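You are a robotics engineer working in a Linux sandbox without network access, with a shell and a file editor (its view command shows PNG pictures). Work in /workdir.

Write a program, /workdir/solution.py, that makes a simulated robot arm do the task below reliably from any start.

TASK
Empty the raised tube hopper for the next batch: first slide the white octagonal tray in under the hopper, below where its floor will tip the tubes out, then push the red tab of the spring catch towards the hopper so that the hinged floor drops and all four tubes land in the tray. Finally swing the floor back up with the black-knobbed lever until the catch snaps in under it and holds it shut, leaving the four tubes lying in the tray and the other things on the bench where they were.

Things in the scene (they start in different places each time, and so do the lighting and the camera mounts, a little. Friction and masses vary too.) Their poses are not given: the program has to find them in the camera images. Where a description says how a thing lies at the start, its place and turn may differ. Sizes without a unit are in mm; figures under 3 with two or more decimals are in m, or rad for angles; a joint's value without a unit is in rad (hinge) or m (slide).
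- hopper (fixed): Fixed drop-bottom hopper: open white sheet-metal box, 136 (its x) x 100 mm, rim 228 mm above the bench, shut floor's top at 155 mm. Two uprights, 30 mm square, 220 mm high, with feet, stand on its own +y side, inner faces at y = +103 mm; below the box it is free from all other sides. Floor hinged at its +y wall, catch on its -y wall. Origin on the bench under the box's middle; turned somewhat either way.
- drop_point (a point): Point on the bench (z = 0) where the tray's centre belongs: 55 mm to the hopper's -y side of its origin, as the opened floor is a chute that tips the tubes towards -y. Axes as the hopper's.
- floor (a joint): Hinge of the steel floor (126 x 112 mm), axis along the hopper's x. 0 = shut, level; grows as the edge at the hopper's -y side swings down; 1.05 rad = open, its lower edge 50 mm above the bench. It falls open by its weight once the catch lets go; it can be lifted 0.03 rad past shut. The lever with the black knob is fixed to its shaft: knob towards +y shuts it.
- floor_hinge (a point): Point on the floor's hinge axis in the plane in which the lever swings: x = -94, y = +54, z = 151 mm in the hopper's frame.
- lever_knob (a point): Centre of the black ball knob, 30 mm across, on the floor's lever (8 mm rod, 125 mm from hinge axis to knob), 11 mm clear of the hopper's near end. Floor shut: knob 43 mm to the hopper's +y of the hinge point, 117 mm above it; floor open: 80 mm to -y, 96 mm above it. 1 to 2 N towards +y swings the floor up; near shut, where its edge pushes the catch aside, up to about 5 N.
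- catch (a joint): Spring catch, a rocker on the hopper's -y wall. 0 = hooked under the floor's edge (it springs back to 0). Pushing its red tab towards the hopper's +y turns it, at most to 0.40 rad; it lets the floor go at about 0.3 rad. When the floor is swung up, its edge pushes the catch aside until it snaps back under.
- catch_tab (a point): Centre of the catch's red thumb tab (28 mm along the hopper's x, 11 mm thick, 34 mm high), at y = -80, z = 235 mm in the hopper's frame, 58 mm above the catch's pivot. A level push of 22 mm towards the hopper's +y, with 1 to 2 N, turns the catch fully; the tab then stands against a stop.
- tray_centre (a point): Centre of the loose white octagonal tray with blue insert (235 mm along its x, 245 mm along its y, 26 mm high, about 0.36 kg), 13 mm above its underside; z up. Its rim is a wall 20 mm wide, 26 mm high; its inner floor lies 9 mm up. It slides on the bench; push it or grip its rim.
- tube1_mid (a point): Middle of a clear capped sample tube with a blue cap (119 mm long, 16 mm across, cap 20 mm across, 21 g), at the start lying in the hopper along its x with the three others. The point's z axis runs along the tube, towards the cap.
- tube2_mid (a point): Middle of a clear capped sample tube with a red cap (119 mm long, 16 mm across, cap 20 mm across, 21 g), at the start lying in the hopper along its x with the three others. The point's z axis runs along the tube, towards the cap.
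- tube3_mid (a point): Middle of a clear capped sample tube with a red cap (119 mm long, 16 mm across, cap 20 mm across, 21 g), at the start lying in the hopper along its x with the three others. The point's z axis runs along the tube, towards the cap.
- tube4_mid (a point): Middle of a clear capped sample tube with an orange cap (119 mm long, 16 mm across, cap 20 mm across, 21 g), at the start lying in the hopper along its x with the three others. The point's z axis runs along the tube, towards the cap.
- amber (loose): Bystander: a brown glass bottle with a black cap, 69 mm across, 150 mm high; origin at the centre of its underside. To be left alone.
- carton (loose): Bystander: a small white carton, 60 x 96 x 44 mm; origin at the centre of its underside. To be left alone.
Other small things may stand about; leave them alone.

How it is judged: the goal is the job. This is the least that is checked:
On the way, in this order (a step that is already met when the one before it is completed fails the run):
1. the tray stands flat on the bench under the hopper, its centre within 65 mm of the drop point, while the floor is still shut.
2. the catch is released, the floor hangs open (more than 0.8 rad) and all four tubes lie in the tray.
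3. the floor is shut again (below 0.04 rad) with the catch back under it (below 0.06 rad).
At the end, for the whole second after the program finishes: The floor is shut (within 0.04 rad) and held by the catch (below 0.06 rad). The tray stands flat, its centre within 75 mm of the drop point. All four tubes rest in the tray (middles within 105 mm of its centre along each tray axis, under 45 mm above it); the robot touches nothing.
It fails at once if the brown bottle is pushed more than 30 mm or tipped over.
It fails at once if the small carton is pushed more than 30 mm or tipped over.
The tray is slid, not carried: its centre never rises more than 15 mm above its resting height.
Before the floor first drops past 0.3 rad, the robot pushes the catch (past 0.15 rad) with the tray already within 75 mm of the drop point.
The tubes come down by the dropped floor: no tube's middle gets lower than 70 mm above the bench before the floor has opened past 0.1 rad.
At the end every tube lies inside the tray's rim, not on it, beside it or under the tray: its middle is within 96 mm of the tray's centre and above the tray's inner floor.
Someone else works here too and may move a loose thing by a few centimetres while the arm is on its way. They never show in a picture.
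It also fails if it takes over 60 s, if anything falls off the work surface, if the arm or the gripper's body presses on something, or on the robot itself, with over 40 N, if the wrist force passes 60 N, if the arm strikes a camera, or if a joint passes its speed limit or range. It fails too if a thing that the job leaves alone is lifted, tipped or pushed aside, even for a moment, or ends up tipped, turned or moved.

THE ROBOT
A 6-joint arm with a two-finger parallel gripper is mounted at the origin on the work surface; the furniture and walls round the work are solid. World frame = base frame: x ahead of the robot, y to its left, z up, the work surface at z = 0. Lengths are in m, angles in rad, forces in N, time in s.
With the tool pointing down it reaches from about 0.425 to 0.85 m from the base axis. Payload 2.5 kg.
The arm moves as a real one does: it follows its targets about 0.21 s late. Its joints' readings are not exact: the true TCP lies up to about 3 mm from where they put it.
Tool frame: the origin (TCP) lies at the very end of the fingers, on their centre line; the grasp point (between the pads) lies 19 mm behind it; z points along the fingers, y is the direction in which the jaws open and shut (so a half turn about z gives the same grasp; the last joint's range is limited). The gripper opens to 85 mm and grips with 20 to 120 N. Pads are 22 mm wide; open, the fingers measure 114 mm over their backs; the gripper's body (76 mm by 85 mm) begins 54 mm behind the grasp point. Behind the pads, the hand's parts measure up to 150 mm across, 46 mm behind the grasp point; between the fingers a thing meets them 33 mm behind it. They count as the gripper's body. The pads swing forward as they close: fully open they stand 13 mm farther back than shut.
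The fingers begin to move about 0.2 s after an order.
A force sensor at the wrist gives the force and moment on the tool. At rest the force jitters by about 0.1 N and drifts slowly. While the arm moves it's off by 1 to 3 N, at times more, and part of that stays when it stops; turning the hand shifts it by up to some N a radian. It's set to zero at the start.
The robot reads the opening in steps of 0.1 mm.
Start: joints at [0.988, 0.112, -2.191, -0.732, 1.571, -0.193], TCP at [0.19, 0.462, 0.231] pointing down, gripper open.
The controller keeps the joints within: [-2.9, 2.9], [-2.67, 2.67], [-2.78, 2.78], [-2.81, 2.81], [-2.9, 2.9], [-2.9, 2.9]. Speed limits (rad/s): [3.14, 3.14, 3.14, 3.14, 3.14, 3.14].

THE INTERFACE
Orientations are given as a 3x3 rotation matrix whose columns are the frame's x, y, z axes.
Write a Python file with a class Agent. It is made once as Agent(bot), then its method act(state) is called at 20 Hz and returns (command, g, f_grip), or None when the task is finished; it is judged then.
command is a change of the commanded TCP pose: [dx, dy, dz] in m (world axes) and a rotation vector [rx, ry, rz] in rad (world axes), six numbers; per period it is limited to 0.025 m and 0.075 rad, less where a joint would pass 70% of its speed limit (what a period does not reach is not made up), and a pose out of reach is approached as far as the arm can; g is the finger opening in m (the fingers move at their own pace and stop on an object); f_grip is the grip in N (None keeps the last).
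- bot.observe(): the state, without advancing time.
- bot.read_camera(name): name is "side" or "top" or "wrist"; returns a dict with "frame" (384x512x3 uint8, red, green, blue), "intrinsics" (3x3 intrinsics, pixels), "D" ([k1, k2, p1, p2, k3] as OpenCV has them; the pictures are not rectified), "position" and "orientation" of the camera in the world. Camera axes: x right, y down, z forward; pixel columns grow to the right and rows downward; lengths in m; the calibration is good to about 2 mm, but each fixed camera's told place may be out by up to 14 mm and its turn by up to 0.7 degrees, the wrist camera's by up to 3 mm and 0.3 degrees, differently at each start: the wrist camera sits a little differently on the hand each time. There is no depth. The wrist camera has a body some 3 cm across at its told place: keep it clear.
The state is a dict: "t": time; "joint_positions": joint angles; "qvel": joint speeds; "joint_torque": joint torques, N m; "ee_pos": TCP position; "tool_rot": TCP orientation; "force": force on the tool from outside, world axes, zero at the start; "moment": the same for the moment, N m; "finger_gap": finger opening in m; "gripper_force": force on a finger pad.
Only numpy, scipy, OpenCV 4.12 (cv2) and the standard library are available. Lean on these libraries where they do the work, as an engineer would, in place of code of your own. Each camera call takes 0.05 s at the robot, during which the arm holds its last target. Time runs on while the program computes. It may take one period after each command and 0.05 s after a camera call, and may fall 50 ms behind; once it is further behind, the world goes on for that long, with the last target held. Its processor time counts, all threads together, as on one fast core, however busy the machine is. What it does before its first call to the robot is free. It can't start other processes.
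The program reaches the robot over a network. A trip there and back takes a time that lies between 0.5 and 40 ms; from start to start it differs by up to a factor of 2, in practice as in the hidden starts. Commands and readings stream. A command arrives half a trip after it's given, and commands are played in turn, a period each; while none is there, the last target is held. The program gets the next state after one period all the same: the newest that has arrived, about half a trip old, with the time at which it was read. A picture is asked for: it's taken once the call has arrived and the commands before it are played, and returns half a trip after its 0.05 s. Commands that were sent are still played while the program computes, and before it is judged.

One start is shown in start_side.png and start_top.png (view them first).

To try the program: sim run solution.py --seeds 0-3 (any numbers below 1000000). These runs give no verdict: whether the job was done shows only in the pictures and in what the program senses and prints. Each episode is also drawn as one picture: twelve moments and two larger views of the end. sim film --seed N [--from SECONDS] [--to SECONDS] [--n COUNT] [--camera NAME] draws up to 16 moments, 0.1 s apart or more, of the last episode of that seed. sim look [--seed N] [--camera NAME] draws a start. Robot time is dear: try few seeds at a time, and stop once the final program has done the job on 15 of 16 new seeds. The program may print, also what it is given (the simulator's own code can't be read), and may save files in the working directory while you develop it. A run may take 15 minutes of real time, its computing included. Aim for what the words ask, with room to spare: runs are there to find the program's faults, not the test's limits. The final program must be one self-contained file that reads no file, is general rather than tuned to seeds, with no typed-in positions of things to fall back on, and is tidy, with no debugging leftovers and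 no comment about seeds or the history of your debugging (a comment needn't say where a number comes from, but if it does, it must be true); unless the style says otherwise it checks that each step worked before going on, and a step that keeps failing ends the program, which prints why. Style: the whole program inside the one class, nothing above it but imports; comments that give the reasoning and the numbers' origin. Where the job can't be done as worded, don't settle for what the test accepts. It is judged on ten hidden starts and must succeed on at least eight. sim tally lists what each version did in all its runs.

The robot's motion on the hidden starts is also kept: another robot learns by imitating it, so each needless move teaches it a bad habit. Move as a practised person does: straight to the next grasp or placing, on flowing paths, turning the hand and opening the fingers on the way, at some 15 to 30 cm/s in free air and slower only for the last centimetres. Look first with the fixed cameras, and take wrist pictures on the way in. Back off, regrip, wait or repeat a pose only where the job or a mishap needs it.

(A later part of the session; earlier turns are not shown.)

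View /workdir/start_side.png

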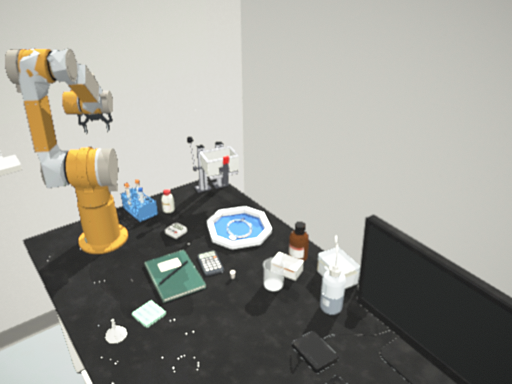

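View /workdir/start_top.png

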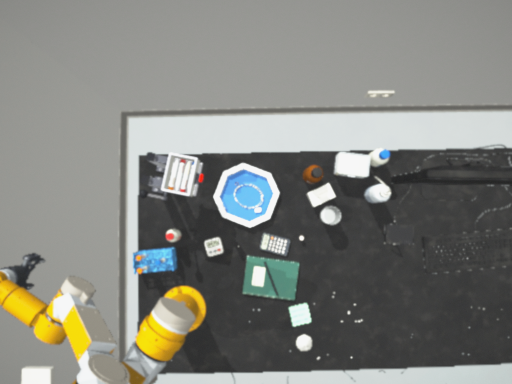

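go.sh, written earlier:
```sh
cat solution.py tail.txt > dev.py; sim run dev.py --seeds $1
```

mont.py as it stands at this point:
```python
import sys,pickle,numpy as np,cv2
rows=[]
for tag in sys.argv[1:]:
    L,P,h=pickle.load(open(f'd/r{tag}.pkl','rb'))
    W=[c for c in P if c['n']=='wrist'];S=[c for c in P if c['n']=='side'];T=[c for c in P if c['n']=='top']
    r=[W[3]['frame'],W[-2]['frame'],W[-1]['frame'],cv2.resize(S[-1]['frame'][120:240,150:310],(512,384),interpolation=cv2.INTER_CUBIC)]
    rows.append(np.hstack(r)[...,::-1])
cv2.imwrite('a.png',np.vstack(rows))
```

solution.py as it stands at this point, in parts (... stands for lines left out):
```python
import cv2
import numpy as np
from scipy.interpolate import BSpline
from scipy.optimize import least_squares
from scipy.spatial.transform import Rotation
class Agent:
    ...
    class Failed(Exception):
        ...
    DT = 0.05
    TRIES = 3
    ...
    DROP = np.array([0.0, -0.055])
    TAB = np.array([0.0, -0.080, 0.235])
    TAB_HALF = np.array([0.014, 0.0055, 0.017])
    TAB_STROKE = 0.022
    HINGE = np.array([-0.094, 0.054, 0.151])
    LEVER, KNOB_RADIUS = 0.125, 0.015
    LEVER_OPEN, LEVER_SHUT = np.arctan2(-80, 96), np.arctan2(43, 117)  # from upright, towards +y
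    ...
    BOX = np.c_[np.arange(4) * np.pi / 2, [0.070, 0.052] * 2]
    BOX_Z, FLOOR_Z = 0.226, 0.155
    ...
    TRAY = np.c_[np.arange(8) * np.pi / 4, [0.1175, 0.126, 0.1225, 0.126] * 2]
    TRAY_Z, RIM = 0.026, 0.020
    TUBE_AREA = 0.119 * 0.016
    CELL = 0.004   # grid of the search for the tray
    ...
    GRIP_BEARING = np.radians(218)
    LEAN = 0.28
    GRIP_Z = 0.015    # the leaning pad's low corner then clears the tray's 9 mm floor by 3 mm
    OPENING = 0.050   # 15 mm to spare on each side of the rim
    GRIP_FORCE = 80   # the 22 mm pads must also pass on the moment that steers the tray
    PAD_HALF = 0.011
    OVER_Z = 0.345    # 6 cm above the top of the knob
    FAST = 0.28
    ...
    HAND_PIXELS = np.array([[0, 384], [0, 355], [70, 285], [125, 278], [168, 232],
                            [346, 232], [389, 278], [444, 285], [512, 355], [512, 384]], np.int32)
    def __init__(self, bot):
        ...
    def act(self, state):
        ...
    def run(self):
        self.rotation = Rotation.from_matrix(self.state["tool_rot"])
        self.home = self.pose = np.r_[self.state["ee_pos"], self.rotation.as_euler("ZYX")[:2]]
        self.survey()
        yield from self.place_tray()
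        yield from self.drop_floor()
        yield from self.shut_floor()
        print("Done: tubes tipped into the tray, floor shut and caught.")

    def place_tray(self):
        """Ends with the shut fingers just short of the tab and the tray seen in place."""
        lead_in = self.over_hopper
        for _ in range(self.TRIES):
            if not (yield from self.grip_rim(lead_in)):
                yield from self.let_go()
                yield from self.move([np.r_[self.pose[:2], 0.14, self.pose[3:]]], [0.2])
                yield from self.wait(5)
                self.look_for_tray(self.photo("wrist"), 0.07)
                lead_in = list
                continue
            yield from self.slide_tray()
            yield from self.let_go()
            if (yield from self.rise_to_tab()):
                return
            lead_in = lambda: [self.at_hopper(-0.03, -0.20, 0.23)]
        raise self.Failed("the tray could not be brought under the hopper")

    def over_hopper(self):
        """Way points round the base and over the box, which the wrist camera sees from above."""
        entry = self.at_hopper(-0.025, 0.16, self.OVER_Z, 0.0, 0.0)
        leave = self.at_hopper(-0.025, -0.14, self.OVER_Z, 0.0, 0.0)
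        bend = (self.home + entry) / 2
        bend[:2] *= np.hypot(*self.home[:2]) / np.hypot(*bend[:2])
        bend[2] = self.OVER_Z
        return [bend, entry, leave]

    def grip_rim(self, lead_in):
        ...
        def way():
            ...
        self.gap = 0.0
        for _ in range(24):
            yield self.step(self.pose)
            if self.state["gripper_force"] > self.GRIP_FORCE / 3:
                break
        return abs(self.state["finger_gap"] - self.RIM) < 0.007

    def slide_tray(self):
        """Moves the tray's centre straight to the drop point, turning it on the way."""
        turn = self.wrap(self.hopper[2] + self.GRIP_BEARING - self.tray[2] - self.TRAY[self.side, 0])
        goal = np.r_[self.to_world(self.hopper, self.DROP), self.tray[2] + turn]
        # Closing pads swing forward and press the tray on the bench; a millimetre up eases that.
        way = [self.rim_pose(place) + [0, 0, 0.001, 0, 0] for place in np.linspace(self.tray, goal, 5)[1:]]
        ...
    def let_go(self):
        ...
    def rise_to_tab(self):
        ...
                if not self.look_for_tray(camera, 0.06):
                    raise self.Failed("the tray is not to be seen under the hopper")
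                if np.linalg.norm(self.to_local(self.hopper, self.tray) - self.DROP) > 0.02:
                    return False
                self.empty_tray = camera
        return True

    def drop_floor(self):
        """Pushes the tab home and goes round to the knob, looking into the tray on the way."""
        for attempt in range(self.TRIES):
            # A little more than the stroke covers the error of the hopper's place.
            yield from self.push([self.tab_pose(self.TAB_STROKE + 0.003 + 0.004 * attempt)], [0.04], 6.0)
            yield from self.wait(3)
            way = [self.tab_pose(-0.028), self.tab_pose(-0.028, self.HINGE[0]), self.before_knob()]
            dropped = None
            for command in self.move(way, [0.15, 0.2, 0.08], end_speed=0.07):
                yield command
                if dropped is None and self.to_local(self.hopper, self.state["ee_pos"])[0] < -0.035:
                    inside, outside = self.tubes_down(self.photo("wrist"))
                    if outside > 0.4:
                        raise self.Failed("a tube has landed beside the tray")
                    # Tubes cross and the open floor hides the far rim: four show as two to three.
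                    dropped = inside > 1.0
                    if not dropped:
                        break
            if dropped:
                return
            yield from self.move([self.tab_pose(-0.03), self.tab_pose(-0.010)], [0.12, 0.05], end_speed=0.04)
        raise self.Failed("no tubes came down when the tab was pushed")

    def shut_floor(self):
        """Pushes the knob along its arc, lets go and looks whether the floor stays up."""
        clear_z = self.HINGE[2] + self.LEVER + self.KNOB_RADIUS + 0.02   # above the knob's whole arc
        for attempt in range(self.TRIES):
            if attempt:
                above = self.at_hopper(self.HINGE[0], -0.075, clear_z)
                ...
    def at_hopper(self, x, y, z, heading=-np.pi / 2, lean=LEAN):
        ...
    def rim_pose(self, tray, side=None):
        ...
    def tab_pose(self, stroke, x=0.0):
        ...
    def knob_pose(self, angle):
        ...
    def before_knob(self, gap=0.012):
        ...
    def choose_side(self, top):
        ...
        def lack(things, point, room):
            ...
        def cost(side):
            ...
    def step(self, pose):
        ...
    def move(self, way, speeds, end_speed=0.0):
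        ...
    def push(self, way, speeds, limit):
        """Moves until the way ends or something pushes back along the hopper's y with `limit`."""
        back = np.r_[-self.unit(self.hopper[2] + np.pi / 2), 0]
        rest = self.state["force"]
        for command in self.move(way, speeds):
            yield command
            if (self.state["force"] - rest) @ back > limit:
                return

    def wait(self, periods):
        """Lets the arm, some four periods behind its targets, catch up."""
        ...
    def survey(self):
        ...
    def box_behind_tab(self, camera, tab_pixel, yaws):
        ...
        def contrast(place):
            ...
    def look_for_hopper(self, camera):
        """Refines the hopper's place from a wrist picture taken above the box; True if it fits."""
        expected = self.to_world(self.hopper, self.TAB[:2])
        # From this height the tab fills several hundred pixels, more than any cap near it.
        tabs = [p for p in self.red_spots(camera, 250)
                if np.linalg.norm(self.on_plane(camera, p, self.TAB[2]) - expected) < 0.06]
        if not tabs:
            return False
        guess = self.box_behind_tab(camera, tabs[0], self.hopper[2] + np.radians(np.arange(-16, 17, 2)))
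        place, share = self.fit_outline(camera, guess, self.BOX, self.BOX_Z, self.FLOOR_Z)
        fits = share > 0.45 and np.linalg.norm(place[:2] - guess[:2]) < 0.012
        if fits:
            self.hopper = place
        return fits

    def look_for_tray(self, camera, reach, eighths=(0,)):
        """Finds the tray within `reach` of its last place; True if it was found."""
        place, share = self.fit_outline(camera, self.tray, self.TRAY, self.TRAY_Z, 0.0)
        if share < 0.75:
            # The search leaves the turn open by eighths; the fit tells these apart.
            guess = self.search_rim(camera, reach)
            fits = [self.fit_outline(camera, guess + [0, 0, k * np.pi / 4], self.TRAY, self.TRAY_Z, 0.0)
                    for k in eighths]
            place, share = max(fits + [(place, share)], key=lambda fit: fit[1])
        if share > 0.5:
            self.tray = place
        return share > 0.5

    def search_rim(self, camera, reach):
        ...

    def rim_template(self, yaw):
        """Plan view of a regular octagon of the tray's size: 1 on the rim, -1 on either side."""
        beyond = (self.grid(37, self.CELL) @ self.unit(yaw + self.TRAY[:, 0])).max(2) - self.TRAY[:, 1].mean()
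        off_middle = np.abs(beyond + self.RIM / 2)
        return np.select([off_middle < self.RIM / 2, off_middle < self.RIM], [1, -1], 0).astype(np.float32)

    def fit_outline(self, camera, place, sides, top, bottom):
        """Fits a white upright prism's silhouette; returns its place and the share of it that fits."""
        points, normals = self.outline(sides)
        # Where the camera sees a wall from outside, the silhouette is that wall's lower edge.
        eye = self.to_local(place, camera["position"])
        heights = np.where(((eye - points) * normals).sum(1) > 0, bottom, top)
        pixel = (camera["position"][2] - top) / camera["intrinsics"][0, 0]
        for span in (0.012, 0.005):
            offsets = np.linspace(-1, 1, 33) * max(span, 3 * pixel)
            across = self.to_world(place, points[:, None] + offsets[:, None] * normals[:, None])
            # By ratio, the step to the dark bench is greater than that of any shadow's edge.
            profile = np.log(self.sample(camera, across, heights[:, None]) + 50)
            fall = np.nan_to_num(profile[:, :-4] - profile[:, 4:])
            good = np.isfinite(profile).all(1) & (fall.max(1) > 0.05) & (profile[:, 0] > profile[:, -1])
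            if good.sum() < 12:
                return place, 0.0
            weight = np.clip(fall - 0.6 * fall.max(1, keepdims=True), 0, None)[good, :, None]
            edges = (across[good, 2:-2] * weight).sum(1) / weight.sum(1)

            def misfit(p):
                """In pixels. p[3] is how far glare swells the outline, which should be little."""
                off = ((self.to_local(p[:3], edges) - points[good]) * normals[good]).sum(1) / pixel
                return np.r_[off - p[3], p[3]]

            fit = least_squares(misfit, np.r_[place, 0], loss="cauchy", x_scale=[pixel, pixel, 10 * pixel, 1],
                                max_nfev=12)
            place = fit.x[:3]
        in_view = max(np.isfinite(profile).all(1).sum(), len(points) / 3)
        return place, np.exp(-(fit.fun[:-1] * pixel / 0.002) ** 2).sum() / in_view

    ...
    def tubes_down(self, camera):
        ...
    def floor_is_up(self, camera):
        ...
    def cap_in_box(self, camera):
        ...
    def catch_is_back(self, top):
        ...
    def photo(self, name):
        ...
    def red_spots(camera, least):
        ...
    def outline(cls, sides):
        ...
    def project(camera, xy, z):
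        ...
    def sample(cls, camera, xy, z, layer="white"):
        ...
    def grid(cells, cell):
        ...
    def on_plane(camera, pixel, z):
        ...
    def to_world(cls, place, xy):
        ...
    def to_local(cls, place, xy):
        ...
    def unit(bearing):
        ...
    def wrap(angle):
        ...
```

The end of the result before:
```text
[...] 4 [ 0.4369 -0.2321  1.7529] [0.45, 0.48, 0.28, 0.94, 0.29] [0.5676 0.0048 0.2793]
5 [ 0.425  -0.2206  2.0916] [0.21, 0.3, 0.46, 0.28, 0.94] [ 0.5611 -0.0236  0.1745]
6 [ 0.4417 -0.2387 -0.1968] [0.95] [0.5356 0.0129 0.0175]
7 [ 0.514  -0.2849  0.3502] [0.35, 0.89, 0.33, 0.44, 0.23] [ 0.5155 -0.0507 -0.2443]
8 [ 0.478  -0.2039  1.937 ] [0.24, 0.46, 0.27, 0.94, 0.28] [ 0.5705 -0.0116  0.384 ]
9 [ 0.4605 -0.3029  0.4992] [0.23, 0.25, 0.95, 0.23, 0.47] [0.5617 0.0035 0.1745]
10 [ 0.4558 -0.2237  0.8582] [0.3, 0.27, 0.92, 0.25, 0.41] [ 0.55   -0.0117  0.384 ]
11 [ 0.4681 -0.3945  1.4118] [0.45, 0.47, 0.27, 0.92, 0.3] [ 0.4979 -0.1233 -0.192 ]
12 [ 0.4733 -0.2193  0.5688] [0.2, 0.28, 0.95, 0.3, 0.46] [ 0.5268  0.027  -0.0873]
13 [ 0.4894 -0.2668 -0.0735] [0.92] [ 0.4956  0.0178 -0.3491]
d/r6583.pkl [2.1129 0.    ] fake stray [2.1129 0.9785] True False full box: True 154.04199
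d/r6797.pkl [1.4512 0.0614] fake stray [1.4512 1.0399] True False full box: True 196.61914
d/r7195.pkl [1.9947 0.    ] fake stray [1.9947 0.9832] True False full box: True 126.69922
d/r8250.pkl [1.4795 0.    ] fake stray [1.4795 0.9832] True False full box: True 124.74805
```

```bash
cd /workdir; python3 - <<'E'
exec(open('ed.py').read())
sub("self.at_hopper(-0.025, ","self.at_hopper(-0.04, ",2)
sub("def fit_outline(self, camera, place, sides, top, bottom):","def fit_outline(self, camera, place, sides, top, bottom, reach):")
sub('''"""Fits a white upright prism's silhouette; returns its place and the share of it that fits."""''','''"""Fits a white upright prism's silhouette to the edges within `reach` of `place`.

        Returns the new place and the share of the outline in view that lies on an edge.
        """''')
sub("for span in (0.012, 0.005):","for span in np.linspace(reach, 0.004, 3):")
sub("self.TRAY, self.TRAY_Z, 0.0)","self.TRAY, self.TRAY_Z, 0.0, 0.012)",2)
sub("self.BOX_Z, self.FLOOR_Z)","self.BOX_Z, self.FLOOR_Z, 0.005)")
sub("guess[:2]) < 0.012","guess[:2]) < 0.006")
sub("if share < 0.75:","if share < 0.85:")
sub("self.TAB_STROKE + 0.003 + 0.004 * attempt","self.TAB_STROKE + 0.004 * (attempt + 1)")
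sub('''# Tubes cross and the open floor hides the far rim: four show as two to three.
                    dropped = inside > 1.0''','''# Tubes taper and cross, and the open floor hides the far rim, so four
                    # show as only about two tubes' worth of white.
                    dropped = inside > 0.6''')
sub('''            if (self.state["force"] - rest) @ back > limit:
                return
''','''            if (self.state["force"] - rest) @ back > limit:
                # The target has run ahead of the arm: call it back, or the force would go on rising.
                yield self.step(np.r_[self.state["ee_pos"], self.pose[3:]])
                return
''')
save()
E
python3 dbg.py | grep -E "hop|miss" | sed 's/\[0\.[0-9]*,.*\] \[/[/' ; sh go.sh 12-17
```

```text
 hop True [ 0.8075 -2.0758 -1.4744] [0.79]
  z0.38 True [-0.1 -0.  -0.3] 0.036 miss 1 bad 0
  z0.27 True [ 0.4 -0.2  2.4] 0.030 miss 0 bad 0
  z0.21 True [-0.6  0.6 -0.3] 0.068 miss 0 bad 1
  z0.30 True [0.7 0.7 6.1] 0.092 miss 0 bad 0
 hop True [-0.4288 -0.1147 -1.4537] [0.98]
  z0.39 True [-0.2  0.1 -0.2] 0.023 miss 0 bad 0
  z0.27 True [-0.9  2.1 -1.4] 0.022 miss 0 bad 0
  z0.21 True [-1.9  4.  -0. ] 0.078 miss 2 bad 0
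  z0.26 True [-0.2  0.4  2.6] 0.019 miss 0 bad 0
  z0.26 True [-0.2  0.4  4.4] 0.019 miss 0 bad 0
  z0.21 True [-0.8  0.3  3.7] 0.081 miss 0 bad 0
  z0.30 True [ 0.6 -0.8 10.1] 0.024 miss 0 bad 0
 hop True [-0.1958 -0.0411 -2.6646] [0.97]
  z0.39 True [-0.2  0.   0.5] 0.031 miss 0 bad 0
  z0.27 True [-1.7 -0.5  4.2] 0.026 miss 0 bad 0
  z0.21 True [-4.8  0.6  4.8] 0.073 miss 0 bad 1
  z0.26 True [-4.5  0.3  1.2] 0.027 miss 0 bad 0
  z0.26 True [-4.5  0.4  2.8] 0.083 miss 0 bad 0
  z0.21 True [-5.   0.4  1.9] 0.115 miss 0 bad 0
  z0.30 True [-1.1  0.8  6.7] 0.037 miss 0 bad 0
 hop True [-0.1226 -0.1794 -2.7185] [0.92]
  z0.39 True [1.0, 0.98, 0.19, 1.0, 0.21, 1.0, 0.0, 1.0, 0.25, 1.0, 0.15, 1.0, 0.21, 1.0, 0.16, 1.0, 0.28, 1.0, 0.12, 1.0, 0.18, 1.0, 0.32, 1.0] [-0.2 -0.   0.1] 0.020 miss 0 bad 0
  z0.27 True [-0.1  0.1  0.7] 0.018 miss 0 bad 0
  z0.21 True [-0.6  0.3 12.3] 0.082 miss 1 bad 0
  z0.30 True [-1.6  0.5 -3.1] 0.022 miss 0 bad 0
 hop True [ 0.6666 -0.2059 -2.0502] [0.86]
  z0.39 True [-0.1  0.1 -0.1] 0.034 miss 0 bad 0
  z0.27 True [-0.2  0.2 -1.2] 0.033 miss 0 bad 0
  z0.20 True [0.5 1.2 0.4] 0.116 miss 0 bad 1
  z0.31 True [-0.1 -0.4  2.8] 0.034 miss 0 bad 0
seed 12: ran (16.9 s, 0.06 s of it while the program computed)
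  peaks (forces smoothed over 0.04 s; joint_speed as a share of its limit): {'wrist_N': 9.77, 'joint_speed': 0.23}
  printed:
      t=0.00 z=0.230 tray True [ 0.4732 -0.2193  0.5683] q=0.95 vs drop [-0.0319 -0.1949]
      t=2.92 hopper [ 0.5242  0.0178 -0.0697] q=0.99 True eye [0.0344 0.0301]
      t=4.19 z=0.248 tray True [ 0.4716 -0.2319  0.5848] q=1.00 vs drop [-0.0351 -0.1977]
      t=4.86 z=0.145 tray True [ 0.4709 -0.2295  0.5831] q=0.97 vs drop [-0.0359 -0.1954]
      t=5.08 z=0.107 tray True [ 0.4696 -0.228   0.5867] q=0.78 vs drop [-0.0373 -0.194 ]
      t=9.29 z=0.175 tray True [ 0.5228 -0.0374  0.5886] q=0.97 vs drop [ 0.0024 -0.0002]
      tubes [1.7537 0.    ]
      floor True
      catch True [-0.3076  0.3816]
    Done: tubes tipped into the tray, floor shut and caught.
    log 6965 t=15.4
seed 13: ran (17.67 s)
  peaks (forces smoothed over 0.04 s; joint_speed as a share of its limit): {'wrist_N': 9.93, 'joint_speed': 0.32}; upsets: ['tray was moved 32 mm at 4.3 s']
  printed:
      t=0.00 z=0.230 tray True [ 0.4894 -0.2668 -0.0726] q=0.92 vs drop [ 0.092  -0.2145]
      t=3.07 hopper [ 0.4827  0.0054 -0.3465] q=1.00 True eye [0.0399 0.0249]
      t=4.33 z=0.243 tray True [ 0.4568 -0.307  -0.0585] q=1.00 vs drop [ 0.0816 -0.2476]
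      t=4.94 z=0.144 tray True [ 0.4548 -0.3041 -0.0604] q=0.99 vs drop [ 0.0788 -0.2456]
      t=5.15 z=0.107 tray True [ 0.454  -0.3031 -0.0548] q=0.78 vs drop [ 0.0777 -0.2449]
      t=10.11 z=0.179 tray True [ 0.4636 -0.0472 -0.4654] q=0.95 vs drop [-0.0002 -0.001 ]
      tubes [2.0326 0.    ]
      floor True
      catch True [-0.0239  0.1388]
    Done: tubes tipped into the tray, floor shut and caught.
    log 9292 t=16.1
seed 14: ran (16.79 s, 0.09 s of it while the program computed)
  peaks (forces smoothed over 0.04 s; joint_speed as a share of its limit): {'wrist_N': 9.78, 'joint_speed': 0.23}
  printed:
      t=0.00 z=0.230 tray True [ 0.431  -0.2208  0.9657] q=0.93 vs drop [-0.1231 -0.1492]
      t=2.96 hopper [ 0.5315 -0.0187  0.0974] q=0.92 True eye [0.0295 0.0298]
      t=4.17 z=0.244 tray True [ 0.4316 -0.2357  0.9665] q=1.00 vs drop [-0.1205 -0.1513]
      t=4.78 z=0.145 tray True [ 0.4297 -0.2331  0.9651] q=0.96 vs drop [-0.1221 -0.1485]
      t=4.98 z=0.107 tray True [ 0.4286 -0.2325  0.97  ] q=0.78 vs drop [-0.1232 -0.1477]
      t=9.19 z=0.176 tray True [ 0.5377 -0.0731  0.7663] q=0.86 vs drop [0.0009 0.0002]
      tubes [1.6024 0.    ]
      floor True
      catch True [-0.3811  0.4488]
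    Done: tubes tipped into the tray, floor shut and caught.
    log 6785 t=15.3
seed 15: ran (16.52 s, 0.08 s of it while the program computed)
  peaks (forces smoothed over 0.04 s; joint_speed as a share of its limit): {'wrist_N': 9.45, 'joint_speed': 0.23}
  printed:
      t=0.00 z=0.230 tray True [ 0.5055 -0.2053  1.5463] q=0.90 vs drop [-0.0713 -0.1345]
      t=3.05 hopper [ 0.5608 -0.0228  0.0732] q=0.78 True eye [0.0349 0.0257]
      t=4.27 z=0.243 tray True [ 0.5062 -0.2127  1.5469] q=0.98 vs drop [-0.0683 -0.1304]
      t=4.88 z=0.144 tray True [ 0.5068 -0.21    1.5444] q=0.92 vs drop [-0.0675 -0.1277]
      t=5.10 z=0.106 tray True [ 0.5057 -0.2085  1.552 ] q=0.80 vs drop [-0.0685 -0.1262]
      t=8.96 z=0.180 tray True [ 0.5696 -0.0767  1.5217] q=0.96 vs drop [0.0049 0.0007]
      tubes [1.7253 0.    ]
      floor True
      catch True [-0.3143  0.6429]
    Done: tubes tipped into the tray, floor shut and caught.
    log 7718 t=15.0
seed 16: ran (16.99 s)
  peaks (forces smoothed over 0.04 s; joint_speed as a share of its limit): {'wrist_N': 10.61, 'joint_speed': 0.23}; upsets: ['tray was moved 20 mm at 4.1 s']
  printed:
      t=0.00 z=0.230 tray True [ 0.4372 -0.2597  0.6785] q=0.93 vs drop [-0.1086 -0.1331]
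      t=3.02 hopper [ 0.5258 -0.0505  0.1406] q=0.94 True eye [0.027  0.0074]
      t=4.13 z=0.247 tray True [ 0.4614 -0.2546  0.6908] q=1.00 vs drop [-0.0923 -0.1381]
      t=4.70 z=0.145 tray True [ 0.4596 -0.2525  0.6854] q=0.97 vs drop [-0.0938 -0.1357]
      t=4.92 z=0.106 tray True [ 0.4582 -0.2523  0.6885] q=0.75 vs drop [-0.0953 -0.1353]
      t=9.43 z=0.180 tray True [ 0.5354 -0.104   0.0236] q=0.94 vs drop [0.002  0.0007]
      tubes [1.9286 0.    ]
      floor True
      catch True [-0.4194  0.183 ]
    Done: tubes tipped into the tray, floor shut and caught.
    log 6087 t=15.4
seed 17: ran (16.96 s)
  peaks (forces smoothed over 0.04 s; joint_speed as a share of its limit): {'wrist_N': 9.44, 'joint_speed': 0.23}
  printed:
      t=0.00 z=0.230 tray True [ 0.4362 -0.2595  0.1   ] q=0.94 vs drop [-0.0937 -0.187 ]
      t=2.87 hopper [ 0.528  -0.0207  0.0511] q=0.99 True eye [0.0164 0.0311]
      t=4.13 z=0.248 tray True [ 0.4511 -0.2725  0.1095] q=1.00 vs drop [-0.0897 -0.1926]
      t=4.80 z=0.145 tray True [ 0.4498 -0.2703  0.108 ] q=0.98 vs drop [-0.0909 -0.1902]
      t=5.02 z=0.107 tray True [ 0.4487 -0.2695  0.1114] q=0.81 vs drop [-0.0919 -0.1894]
      t=9.38 z=0.180 tray True [ 0.5307 -0.077  -0.0772] q=0.96 vs drop [-0.0002 -0.0014]
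      tubes [1.9428 0.    ]
      floor True
      catch True [-0.244   0.7639]
    Done: tubes tipped into the tray, floor shut and caught.
    log 8535 t=15.4
seed 12 drawn, picture: /workdir/pics/film_26_12.png
seed 13 drawn, picture: /workdir/pics/film_26_13.png
seed 14 drawn, picture: /workdir/pics/film_26_14.png
seed 15 drawn, picture: /workdir/pics/film_26_15.png
seed 16 drawn, picture: /workdir/pics/film_26_16.png
seed 17 drawn, picture: /workdir/pics/film_26_17.png
6 run
```

```bash
cd /workdir; cat > mont.py <<'E'
import sys,pickle,numpy as np,cv2
rows=[]
for tag in sys.argv[1:]:
    L,P,h=pickle.load(open(f'd/r{tag}.pkl','rb'))
    W=[c for c in P if c['n']=='wrist'];S=[c for c in P if c['n']=='side'];T=[c for c in P if c['n']=='top']
    from solution import Agent as A
    u,v=A.project(S[-1],A.to_world(h,A.DROP)[None],.11)[0].astype(int)
    r=[W[-2]['frame'][:300,40:380],cv2.resize(S[-1]['frame'][v-55:v+55,u-60:u+60],(330,300),interpolation=cv2.INTER_CUBIC)]
    rows.append(np.hstack(r)[...,::-1].copy());cv2.putText(rows[-1],tag,(3,20),0,.7,(0,255,255),2)
    # forces along hopper y in the pushes
    out=tag
    for ph in ['slide_tray','rise_to','drop_floor','shut_floor']:
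        F=np.array([np.r_[A.to_local(np.r_[0,0,h[2]],s['force']),s['force'][2],A.to_local(h,s['ee_pos'])[1]] for s,p,n,c in L if ph in n]);d=F[:,:3]-F[0 if ph!='rise_to' else 4,:3]
        out+=f"  {ph}: |dF|max {np.linalg.norm(d,axis=1).max():.1f} dFy {d[:,1].min():.1f} ymax {F[:,3].max()*1e3:.1f};"
    print(out)
while len(rows)%3: rows.append(rows[0]*0)
cv2.imwrite('a.png',np.vstack([np.hstack(rows[i:i+3]) for i in range(0,len(rows),3)]))
E
python3 mont.py 6965 9292 6785 7718 6087 8535; sim film --seed 9 --from 8.8 --to 11 --n 6 --camera top; python3 - <<'E'
import pickle,numpy as np
np.set_printoptions(precision=3,suppress=True,linewidth=150)
L,P,h=pickle.load(open('/workdir/d/r9292.pkl','rb'))
for i in range(1,len(L),2):
    s,p,n,c=L[i];s0=L[i-1][0]
    if s['t']<6.5: print('%.2f'%s['t'],p,'v %.2f'%(np.linalg.norm(s['ee_pos']-s0['ee_pos'])/(s['t']-s0['t']+1e-9)),'cmd %.3f'%(np.linalg.norm(c[0][:3])*20), s['joint_positions'][2].round(2))
E
```

View /workdir/a.png

```text
6965  slide_tray: |dF|max 6.7 dFy -4.6 ymax -140.5;  rise_to: |dF|max 3.1 dFy -2.8 ymax -120.3;  drop_floor: |dF|max 7.4 dFy -7.0 ymax -71.3;  shut_floor: |dF|max 10.1 dFy -7.5 ymax 76.7;
9292  slide_tray: |dF|max 10.7 dFy -4.1 ymax -144.4;  rise_to: |dF|max 3.0 dFy -2.3 ymax -125.6;  drop_floor: |dF|max 3.1 dFy -1.6 ymax -70.1;  shut_floor: |dF|max 3.9 dFy -3.2 ymax 78.4;
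6785  slide_tray: |dF|max 10.0 dFy -2.5 ymax -138.8;  rise_to: |dF|max 2.2 dFy -2.1 ymax -120.1;  drop_floor: |dF|max 4.3 dFy -4.1 ymax -70.7;  shut_floor: |dF|max 6.7 dFy -5.5 ymax 77.3;
7718  slide_tray: |dF|max 9.4 dFy -3.1 ymax -146.6;  rise_to: |dF|max 3.4 dFy -0.9 ymax -125.2;  drop_floor: |dF|max 4.0 dFy -3.2 ymax -70.1;  shut_floor: |dF|max 6.5 dFy -4.3 ymax 78.3;
6087  slide_tray: |dF|max 12.6 dFy -4.2 ymax -142.4;  rise_to: |dF|max 4.1 dFy -1.0 ymax -125.1;  drop_floor: |dF|max 6.9 dFy -6.9 ymax -71.5;  shut_floor: |dF|max 7.1 dFy -6.3 ymax 76.2;
8535  slide_tray: |dF|max 10.6 dFy -5.0 ymax -146.5;  rise_to: |dF|max 2.9 dFy -2.4 ymax -125.3;  drop_floor: |dF|max 5.0 dFy -4.9 ymax -71.0;  shut_floor: |dF|max 8.6 dFy -5.4 ymax 76.8;
picture: /workdir/pics/part_1_9.png
0.17 [0.194 0.458 0.233 1.162 0.005] v 0.00 cmd 0.058 -2.19
0.27 [0.198 0.456 0.236 1.144 0.004] v 0.01 cmd 0.057 -2.19
0.37 [0.208 0.449 0.242 1.104 0.004] v 0.04 cmd 0.139 -2.19
0.47 [0.221 0.439 0.25  1.044 0.004] v 0.07 cmd 0.200 -2.19
0.57 [0.237 0.428 0.26  0.976 0.004] v 0.12 cmd 0.218 -2.19
0.67 [0.253 0.416 0.269 0.907 0.004] v 0.17 cmd 0.217 -2.18
0.77 [0.269 0.405 0.278 0.837 0.004] v 0.20 cmd 0.217 -2.17
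0.87 [0.285 0.393 0.287 0.767 0.003] v 0.21 cmd 0.216 -2.16
0.97 [0.3   0.381 0.296 0.697 0.003] v 0.21 cmd 0.215 -2.14
1.07 [0.316 0.369 0.304 0.627 0.003] v 0.22 cmd 0.214 -2.13
1.17 [0.332 0.357 0.312 0.556 0.003] v 0.22 cmd 0.214 -2.11
1.27 [0.347 0.344 0.319 0.484 0.002] v 0.21 cmd 0.212 -2.09
1.37 [0.363 0.331 0.326 0.412 0.002] v 0.21 cmd 0.212 -2.07
1.47 [0.378 0.318 0.332 0.34  0.002] v 0.21 cmd 0.210 -2.05
1.57 [0.393 0.305 0.337 0.267 0.002] v 0.21 cmd 0.209 -2.02
1.67 [0.409 0.291 0.341 0.194 0.002] v 0.21 cmd 0.208 -2.0
1.77 [0.423 0.277 0.344 0.12  0.001] v 0.21 cmd 0.207 -1.98
1.87 [0.438 0.262 0.345 0.046 0.001] v 0.21 cmd 0.206 -1.96
1.97 [ 0.451  0.246  0.345 -0.028  0.001] v 0.21 cmd 0.210 -1.94
2.07 [ 0.463  0.228  0.345 -0.097  0.001] v 0.21 cmd 0.219 -1.92
2.17 [ 0.472  0.207  0.345 -0.162  0.001] v 0.21 cmd 0.230 -1.91
2.27 [ 0.479  0.184  0.345 -0.218  0.   ] v 0.21 cmd 0.242 -1.9
2.37 [ 0.482  0.159  0.345 -0.265  0.   ] v 0.22 cmd 0.255 -1.9
2.47 [ 0.482  0.133  0.345 -0.301  0.   ] v 0.24 cmd 0.265 -1.9
2.57 [ 0.479  0.106  0.345 -0.326  0.   ] v 0.25 cmd 0.272 -1.91
2.67 [ 0.473  0.079  0.345 -0.342  0.   ] v 0.26 cmd 0.276 -1.93
2.77 [ 0.465  0.053  0.345 -0.348  0.   ] v 0.27 cmd 0.277 -1.95
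2.87 [ 0.456  0.027  0.345 -0.35   0.   ] v 0.27 cmd 0.278 -1.98
2.97 [ 0.447  0.     0.343 -0.354  0.003] v 0.28 cmd 0.277 -2.0
3.07 [ 0.435 -0.03   0.34  -0.363  0.008] v 0.28 cmd 0.386 -2.03
3.23 [ 0.423 -0.061  0.335 -0.376  0.016] v 0.20 cmd 0.315 -2.07
3.33 [ 0.416 -0.088  0.329 -0.395  0.026] v 0.25 cmd 0.284 -2.09
3.43 [ 0.41  -0.113  0.32  -0.418  0.039] v 0.28 cmd 0.269 -2.11
3.53 [ 0.406 -0.137  0.311 -0.446  0.054] v 0.28 cmd 0.261 -2.13
3.63 [ 0.403 -0.16   0.3   -0.478  0.072] v 0.27 cmd 0.255 -2.14
3.73 [ 0.401 -0.182  0.288 -0.513  0.091] v 0.26 cmd 0.250 -2.14
3.83 [ 0.4   -0.203  0.275 -0.551  0.112] v 0.26 cmd 0.246 -2.14
3.93 [ 0.4   -0.223  0.261 -0.592  0.134] v 0.25 cmd 0.243 -2.14
4.03 [ 0.4   -0.242  0.246 -0.635  0.158] v 0.25 cmd 0.242 -2.13
4.13 [ 0.4   -0.261  0.231 -0.676  0.18 ] v 0.24 cmd 0.242 -2.11
4.23 [ 0.401 -0.279  0.215 -0.717  0.203] v 0.24 cmd 0.242 -2.09
4.33 [ 0.398 -0.3    0.198 -0.754  0.224] v 0.24 cmd 0.308 -2.07
4.49 [ 0.391 -0.325  0.18  -0.786  0.243] v 0.19 cmd 0.316 -2.03
4.59 [ 0.384 -0.35   0.161 -0.814  0.26 ] v 0.22 cmd 0.318 -2.01
4.69 [ 0.376 -0.37   0.14  -0.835  0.273] v 0.28 cmd 0.290 -1.98
4.79 [ 0.372 -0.381  0.119 -0.845  0.28 ] v 0.30 cmd 0.233 -1.95
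4.89 [ 0.371 -0.383  0.098 -0.844  0.28 ] v 0.29 cmd 0.200 -1.93
5.05 [ 0.369 -0.382  0.08  -0.845  0.28 ] v 0.24 cmd 0.175 -1.92
5.15 [ 0.368 -0.381  0.064 -0.844  0.28 ] v 0.14 cmd 0.151 -1.92
5.31 [ 0.368 -0.381  0.051 -0.842  0.28 ] v 0.14 cmd 0.129 -1.94
5.41 [ 0.368 -0.381  0.039 -0.841  0.28 ] v 0.11 cmd 0.110 -1.95
5.51 [ 0.368 -0.381  0.03  -0.84   0.28 ] v 0.13 cmd 0.092 -1.95
5.61 [ 0.368 -0.38   0.022 -0.84   0.28 ] v 0.12 cmd 0.077 -1.96
5.71 [ 0.368 -0.38   0.016 -0.84   0.28 ] v 0.10 cmd 0.041 -1.96
5.81 [ 0.368 -0.38   0.015 -0.84   0.28 ] v 0.09 cmd 0.000 -1.96
5.91 [ 0.368 -0.38   0.015 -0.84   0.28 ] v 0.06 cmd 0.000 -1.96
6.01 [ 0.368 -0.38   0.015 -0.84   0.28 ] v 0.03 cmd 0.000 -1.97
6.11 [ 0.368 -0.38   0.015 -0.84   0.28 ] v 0.01 cmd 0.000 -1.97
6.21 [ 0.368 -0.38   0.015 -0.84   0.28 ] v 0.01 cmd 0.000 -1.97
6.31 [ 0.367 -0.377  0.015 -0.845  0.28 ] v 0.00 cmd 0.039 -1.97
6.41 [ 0.367 -0.368  0.015 -0.858  0.28 ] v 0.00 cmd 0.111 -1.97
```

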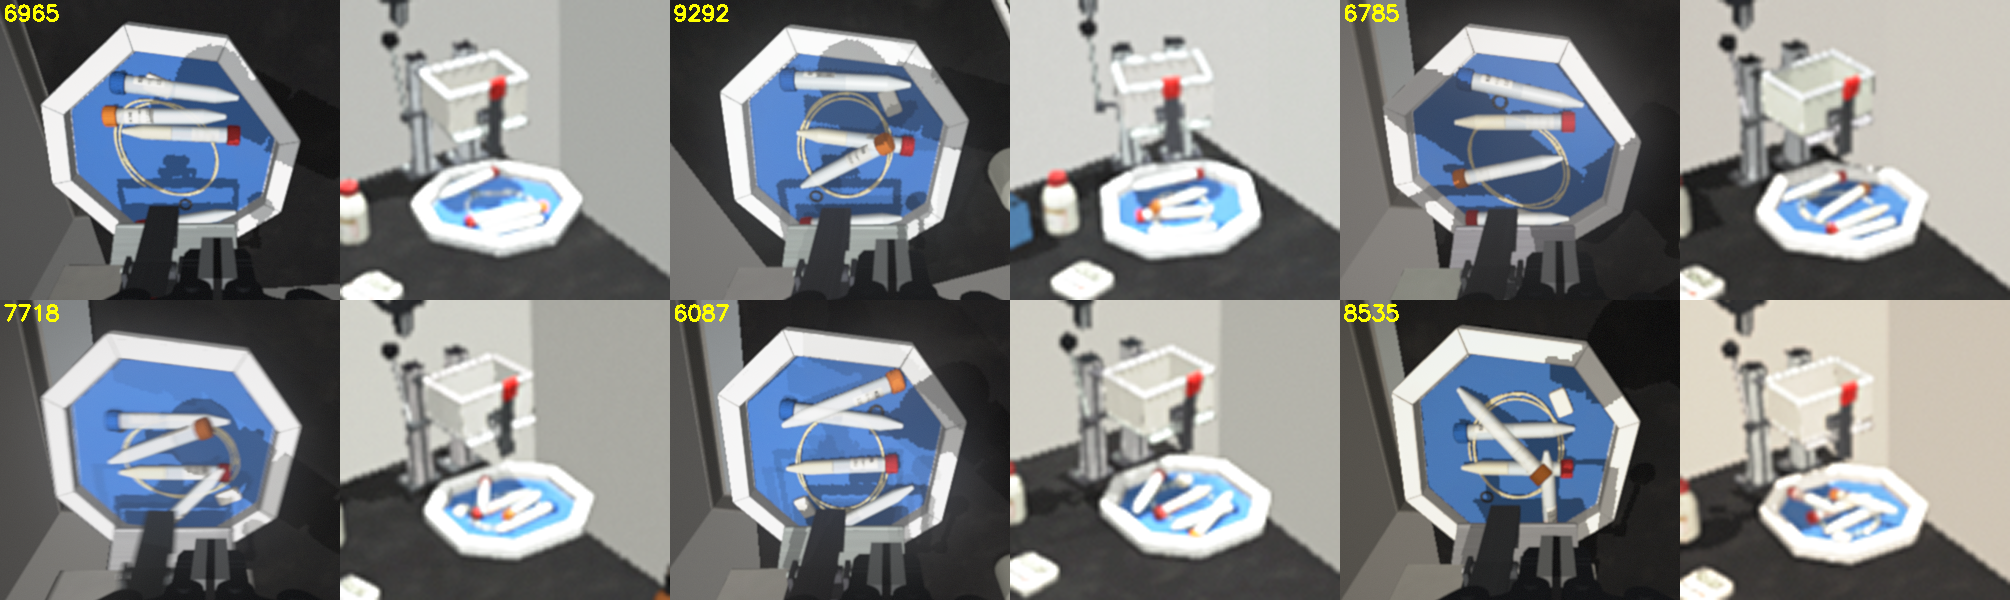

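View /workdir/pics/part_1_9.png

```bash
cd /workdir; cat > cl2.py <<'E'
import numpy as np,pickle,glob,sys
from scipy.spatial.transform import Rotation as Ro
def boxd(P,lo,hi): return np.linalg.norm(np.maximum(np.maximum(lo-P,P-hi),0),axis=-1).min()
B=[([-.07,-.052,.15],[.07,.052,.229]),([-.063,-.063,.143],[.063,.05,.155]),([-.02,-.086,.125],[.02,-.05,.252])]
for f in (['d/r%s.pkl'%t for t in sys.argv[1:]] or sorted(glob.glob('d/r*.pkl'))):
    L,P,h=pickle.load(open(f,'rb'));H=Ro.from_euler('z',h[2]).inv();o=np.r_[h[:2],0];m=np.ones(4)
    for s,p,n,c in L:
        if 'place_tray' not in n: continue
        q=s['joint_positions'];R=s['tool_rot'];w=s['ee_pos']-.2328*R[:,2];a=q[1]-q[2]+q[3]
        l=np.r_[np.sin(a)*np.cos(q[0]),np.sin(a)*np.sin(q[0]),np.cos(a)]
        link=w-np.linspace(0,.227,30)[:,None]*l
        axis=s['ee_pos']-np.linspace(.08,.26,20)[:,None]*R[:,2]
        kn=np.array([[x,y,z] for x in(-.018,0,.018) for y in(-.07,.07) for z in(-.055,-.08,-.1)])@R.T+s['ee_pos']
        cam=(s['ee_pos']+R@[.072,0,-.144])[None]
        m=np.minimum(m,[min(boxd(H.apply(X-o),np.array(a),np.array(b)) for a,b in B) for X in(link,axis,kn,cam)])
    print(f,'yaw %.0f'%np.degrees(h[2]),'link axis, tool axis, knuckle, camera',(m*1e3).round())
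E
python3 cl2.py; sim film --seed 9 --from 9.6 --to 10.6 --n 4 --camera side
```

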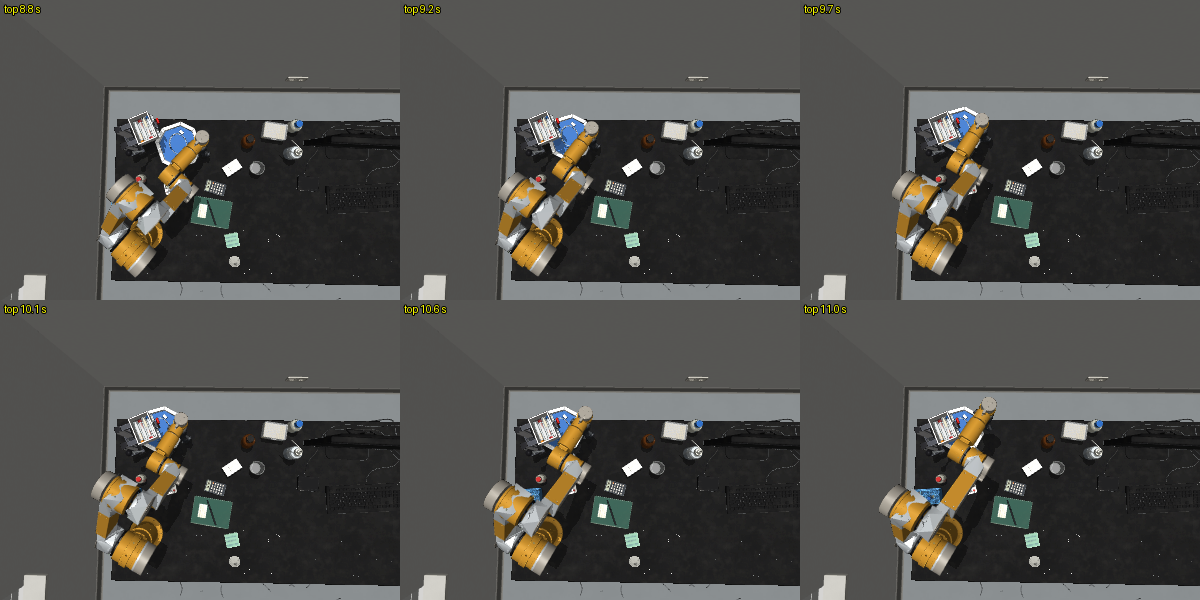

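```text
d/r6087.pkl yaw 8 link axis, tool axis, knuckle, camera [ 86.  81.  10. 125.]
d/r6583.pkl yaw -12 link axis, tool axis, knuckle, camera [ 92.  80.  11. 125.]
d/r6785.pkl yaw 6 link axis, tool axis, knuckle, camera [ 83.  73.   2. 120.]
d/r6797.pkl yaw 10 link axis, tool axis, knuckle, camera [ 83.  73.   2. 119.]
d/r6965.pkl yaw -4 link axis, tool axis, knuckle, camera [ 87.  74.   3. 120.]
d/r7195.pkl yaw 24 link axis, tool axis, knuckle, camera [ 73.  81.  10. 125.]
d/r7718.pkl yaw 4 link axis, tool axis, knuckle, camera [ 92.  80.  11. 125.]
d/r8250.pkl yaw 20 link axis, tool axis, knuckle, camera [ 71.  73.   2. 119.]
d/r8535.pkl yaw 3 link axis, tool axis, knuckle, camera [ 91.  80.  11. 125.]
d/r9292.pkl yaw -20 link axis, tool axis, knuckle, camera [ 95.  79.  11. 125.]
d/r9863.pkl yaw -2 link axis, tool axis, knuckle, camera [ 89.  78.   7. 123.]
picture: /workdir/pics/part_2_9.png
```

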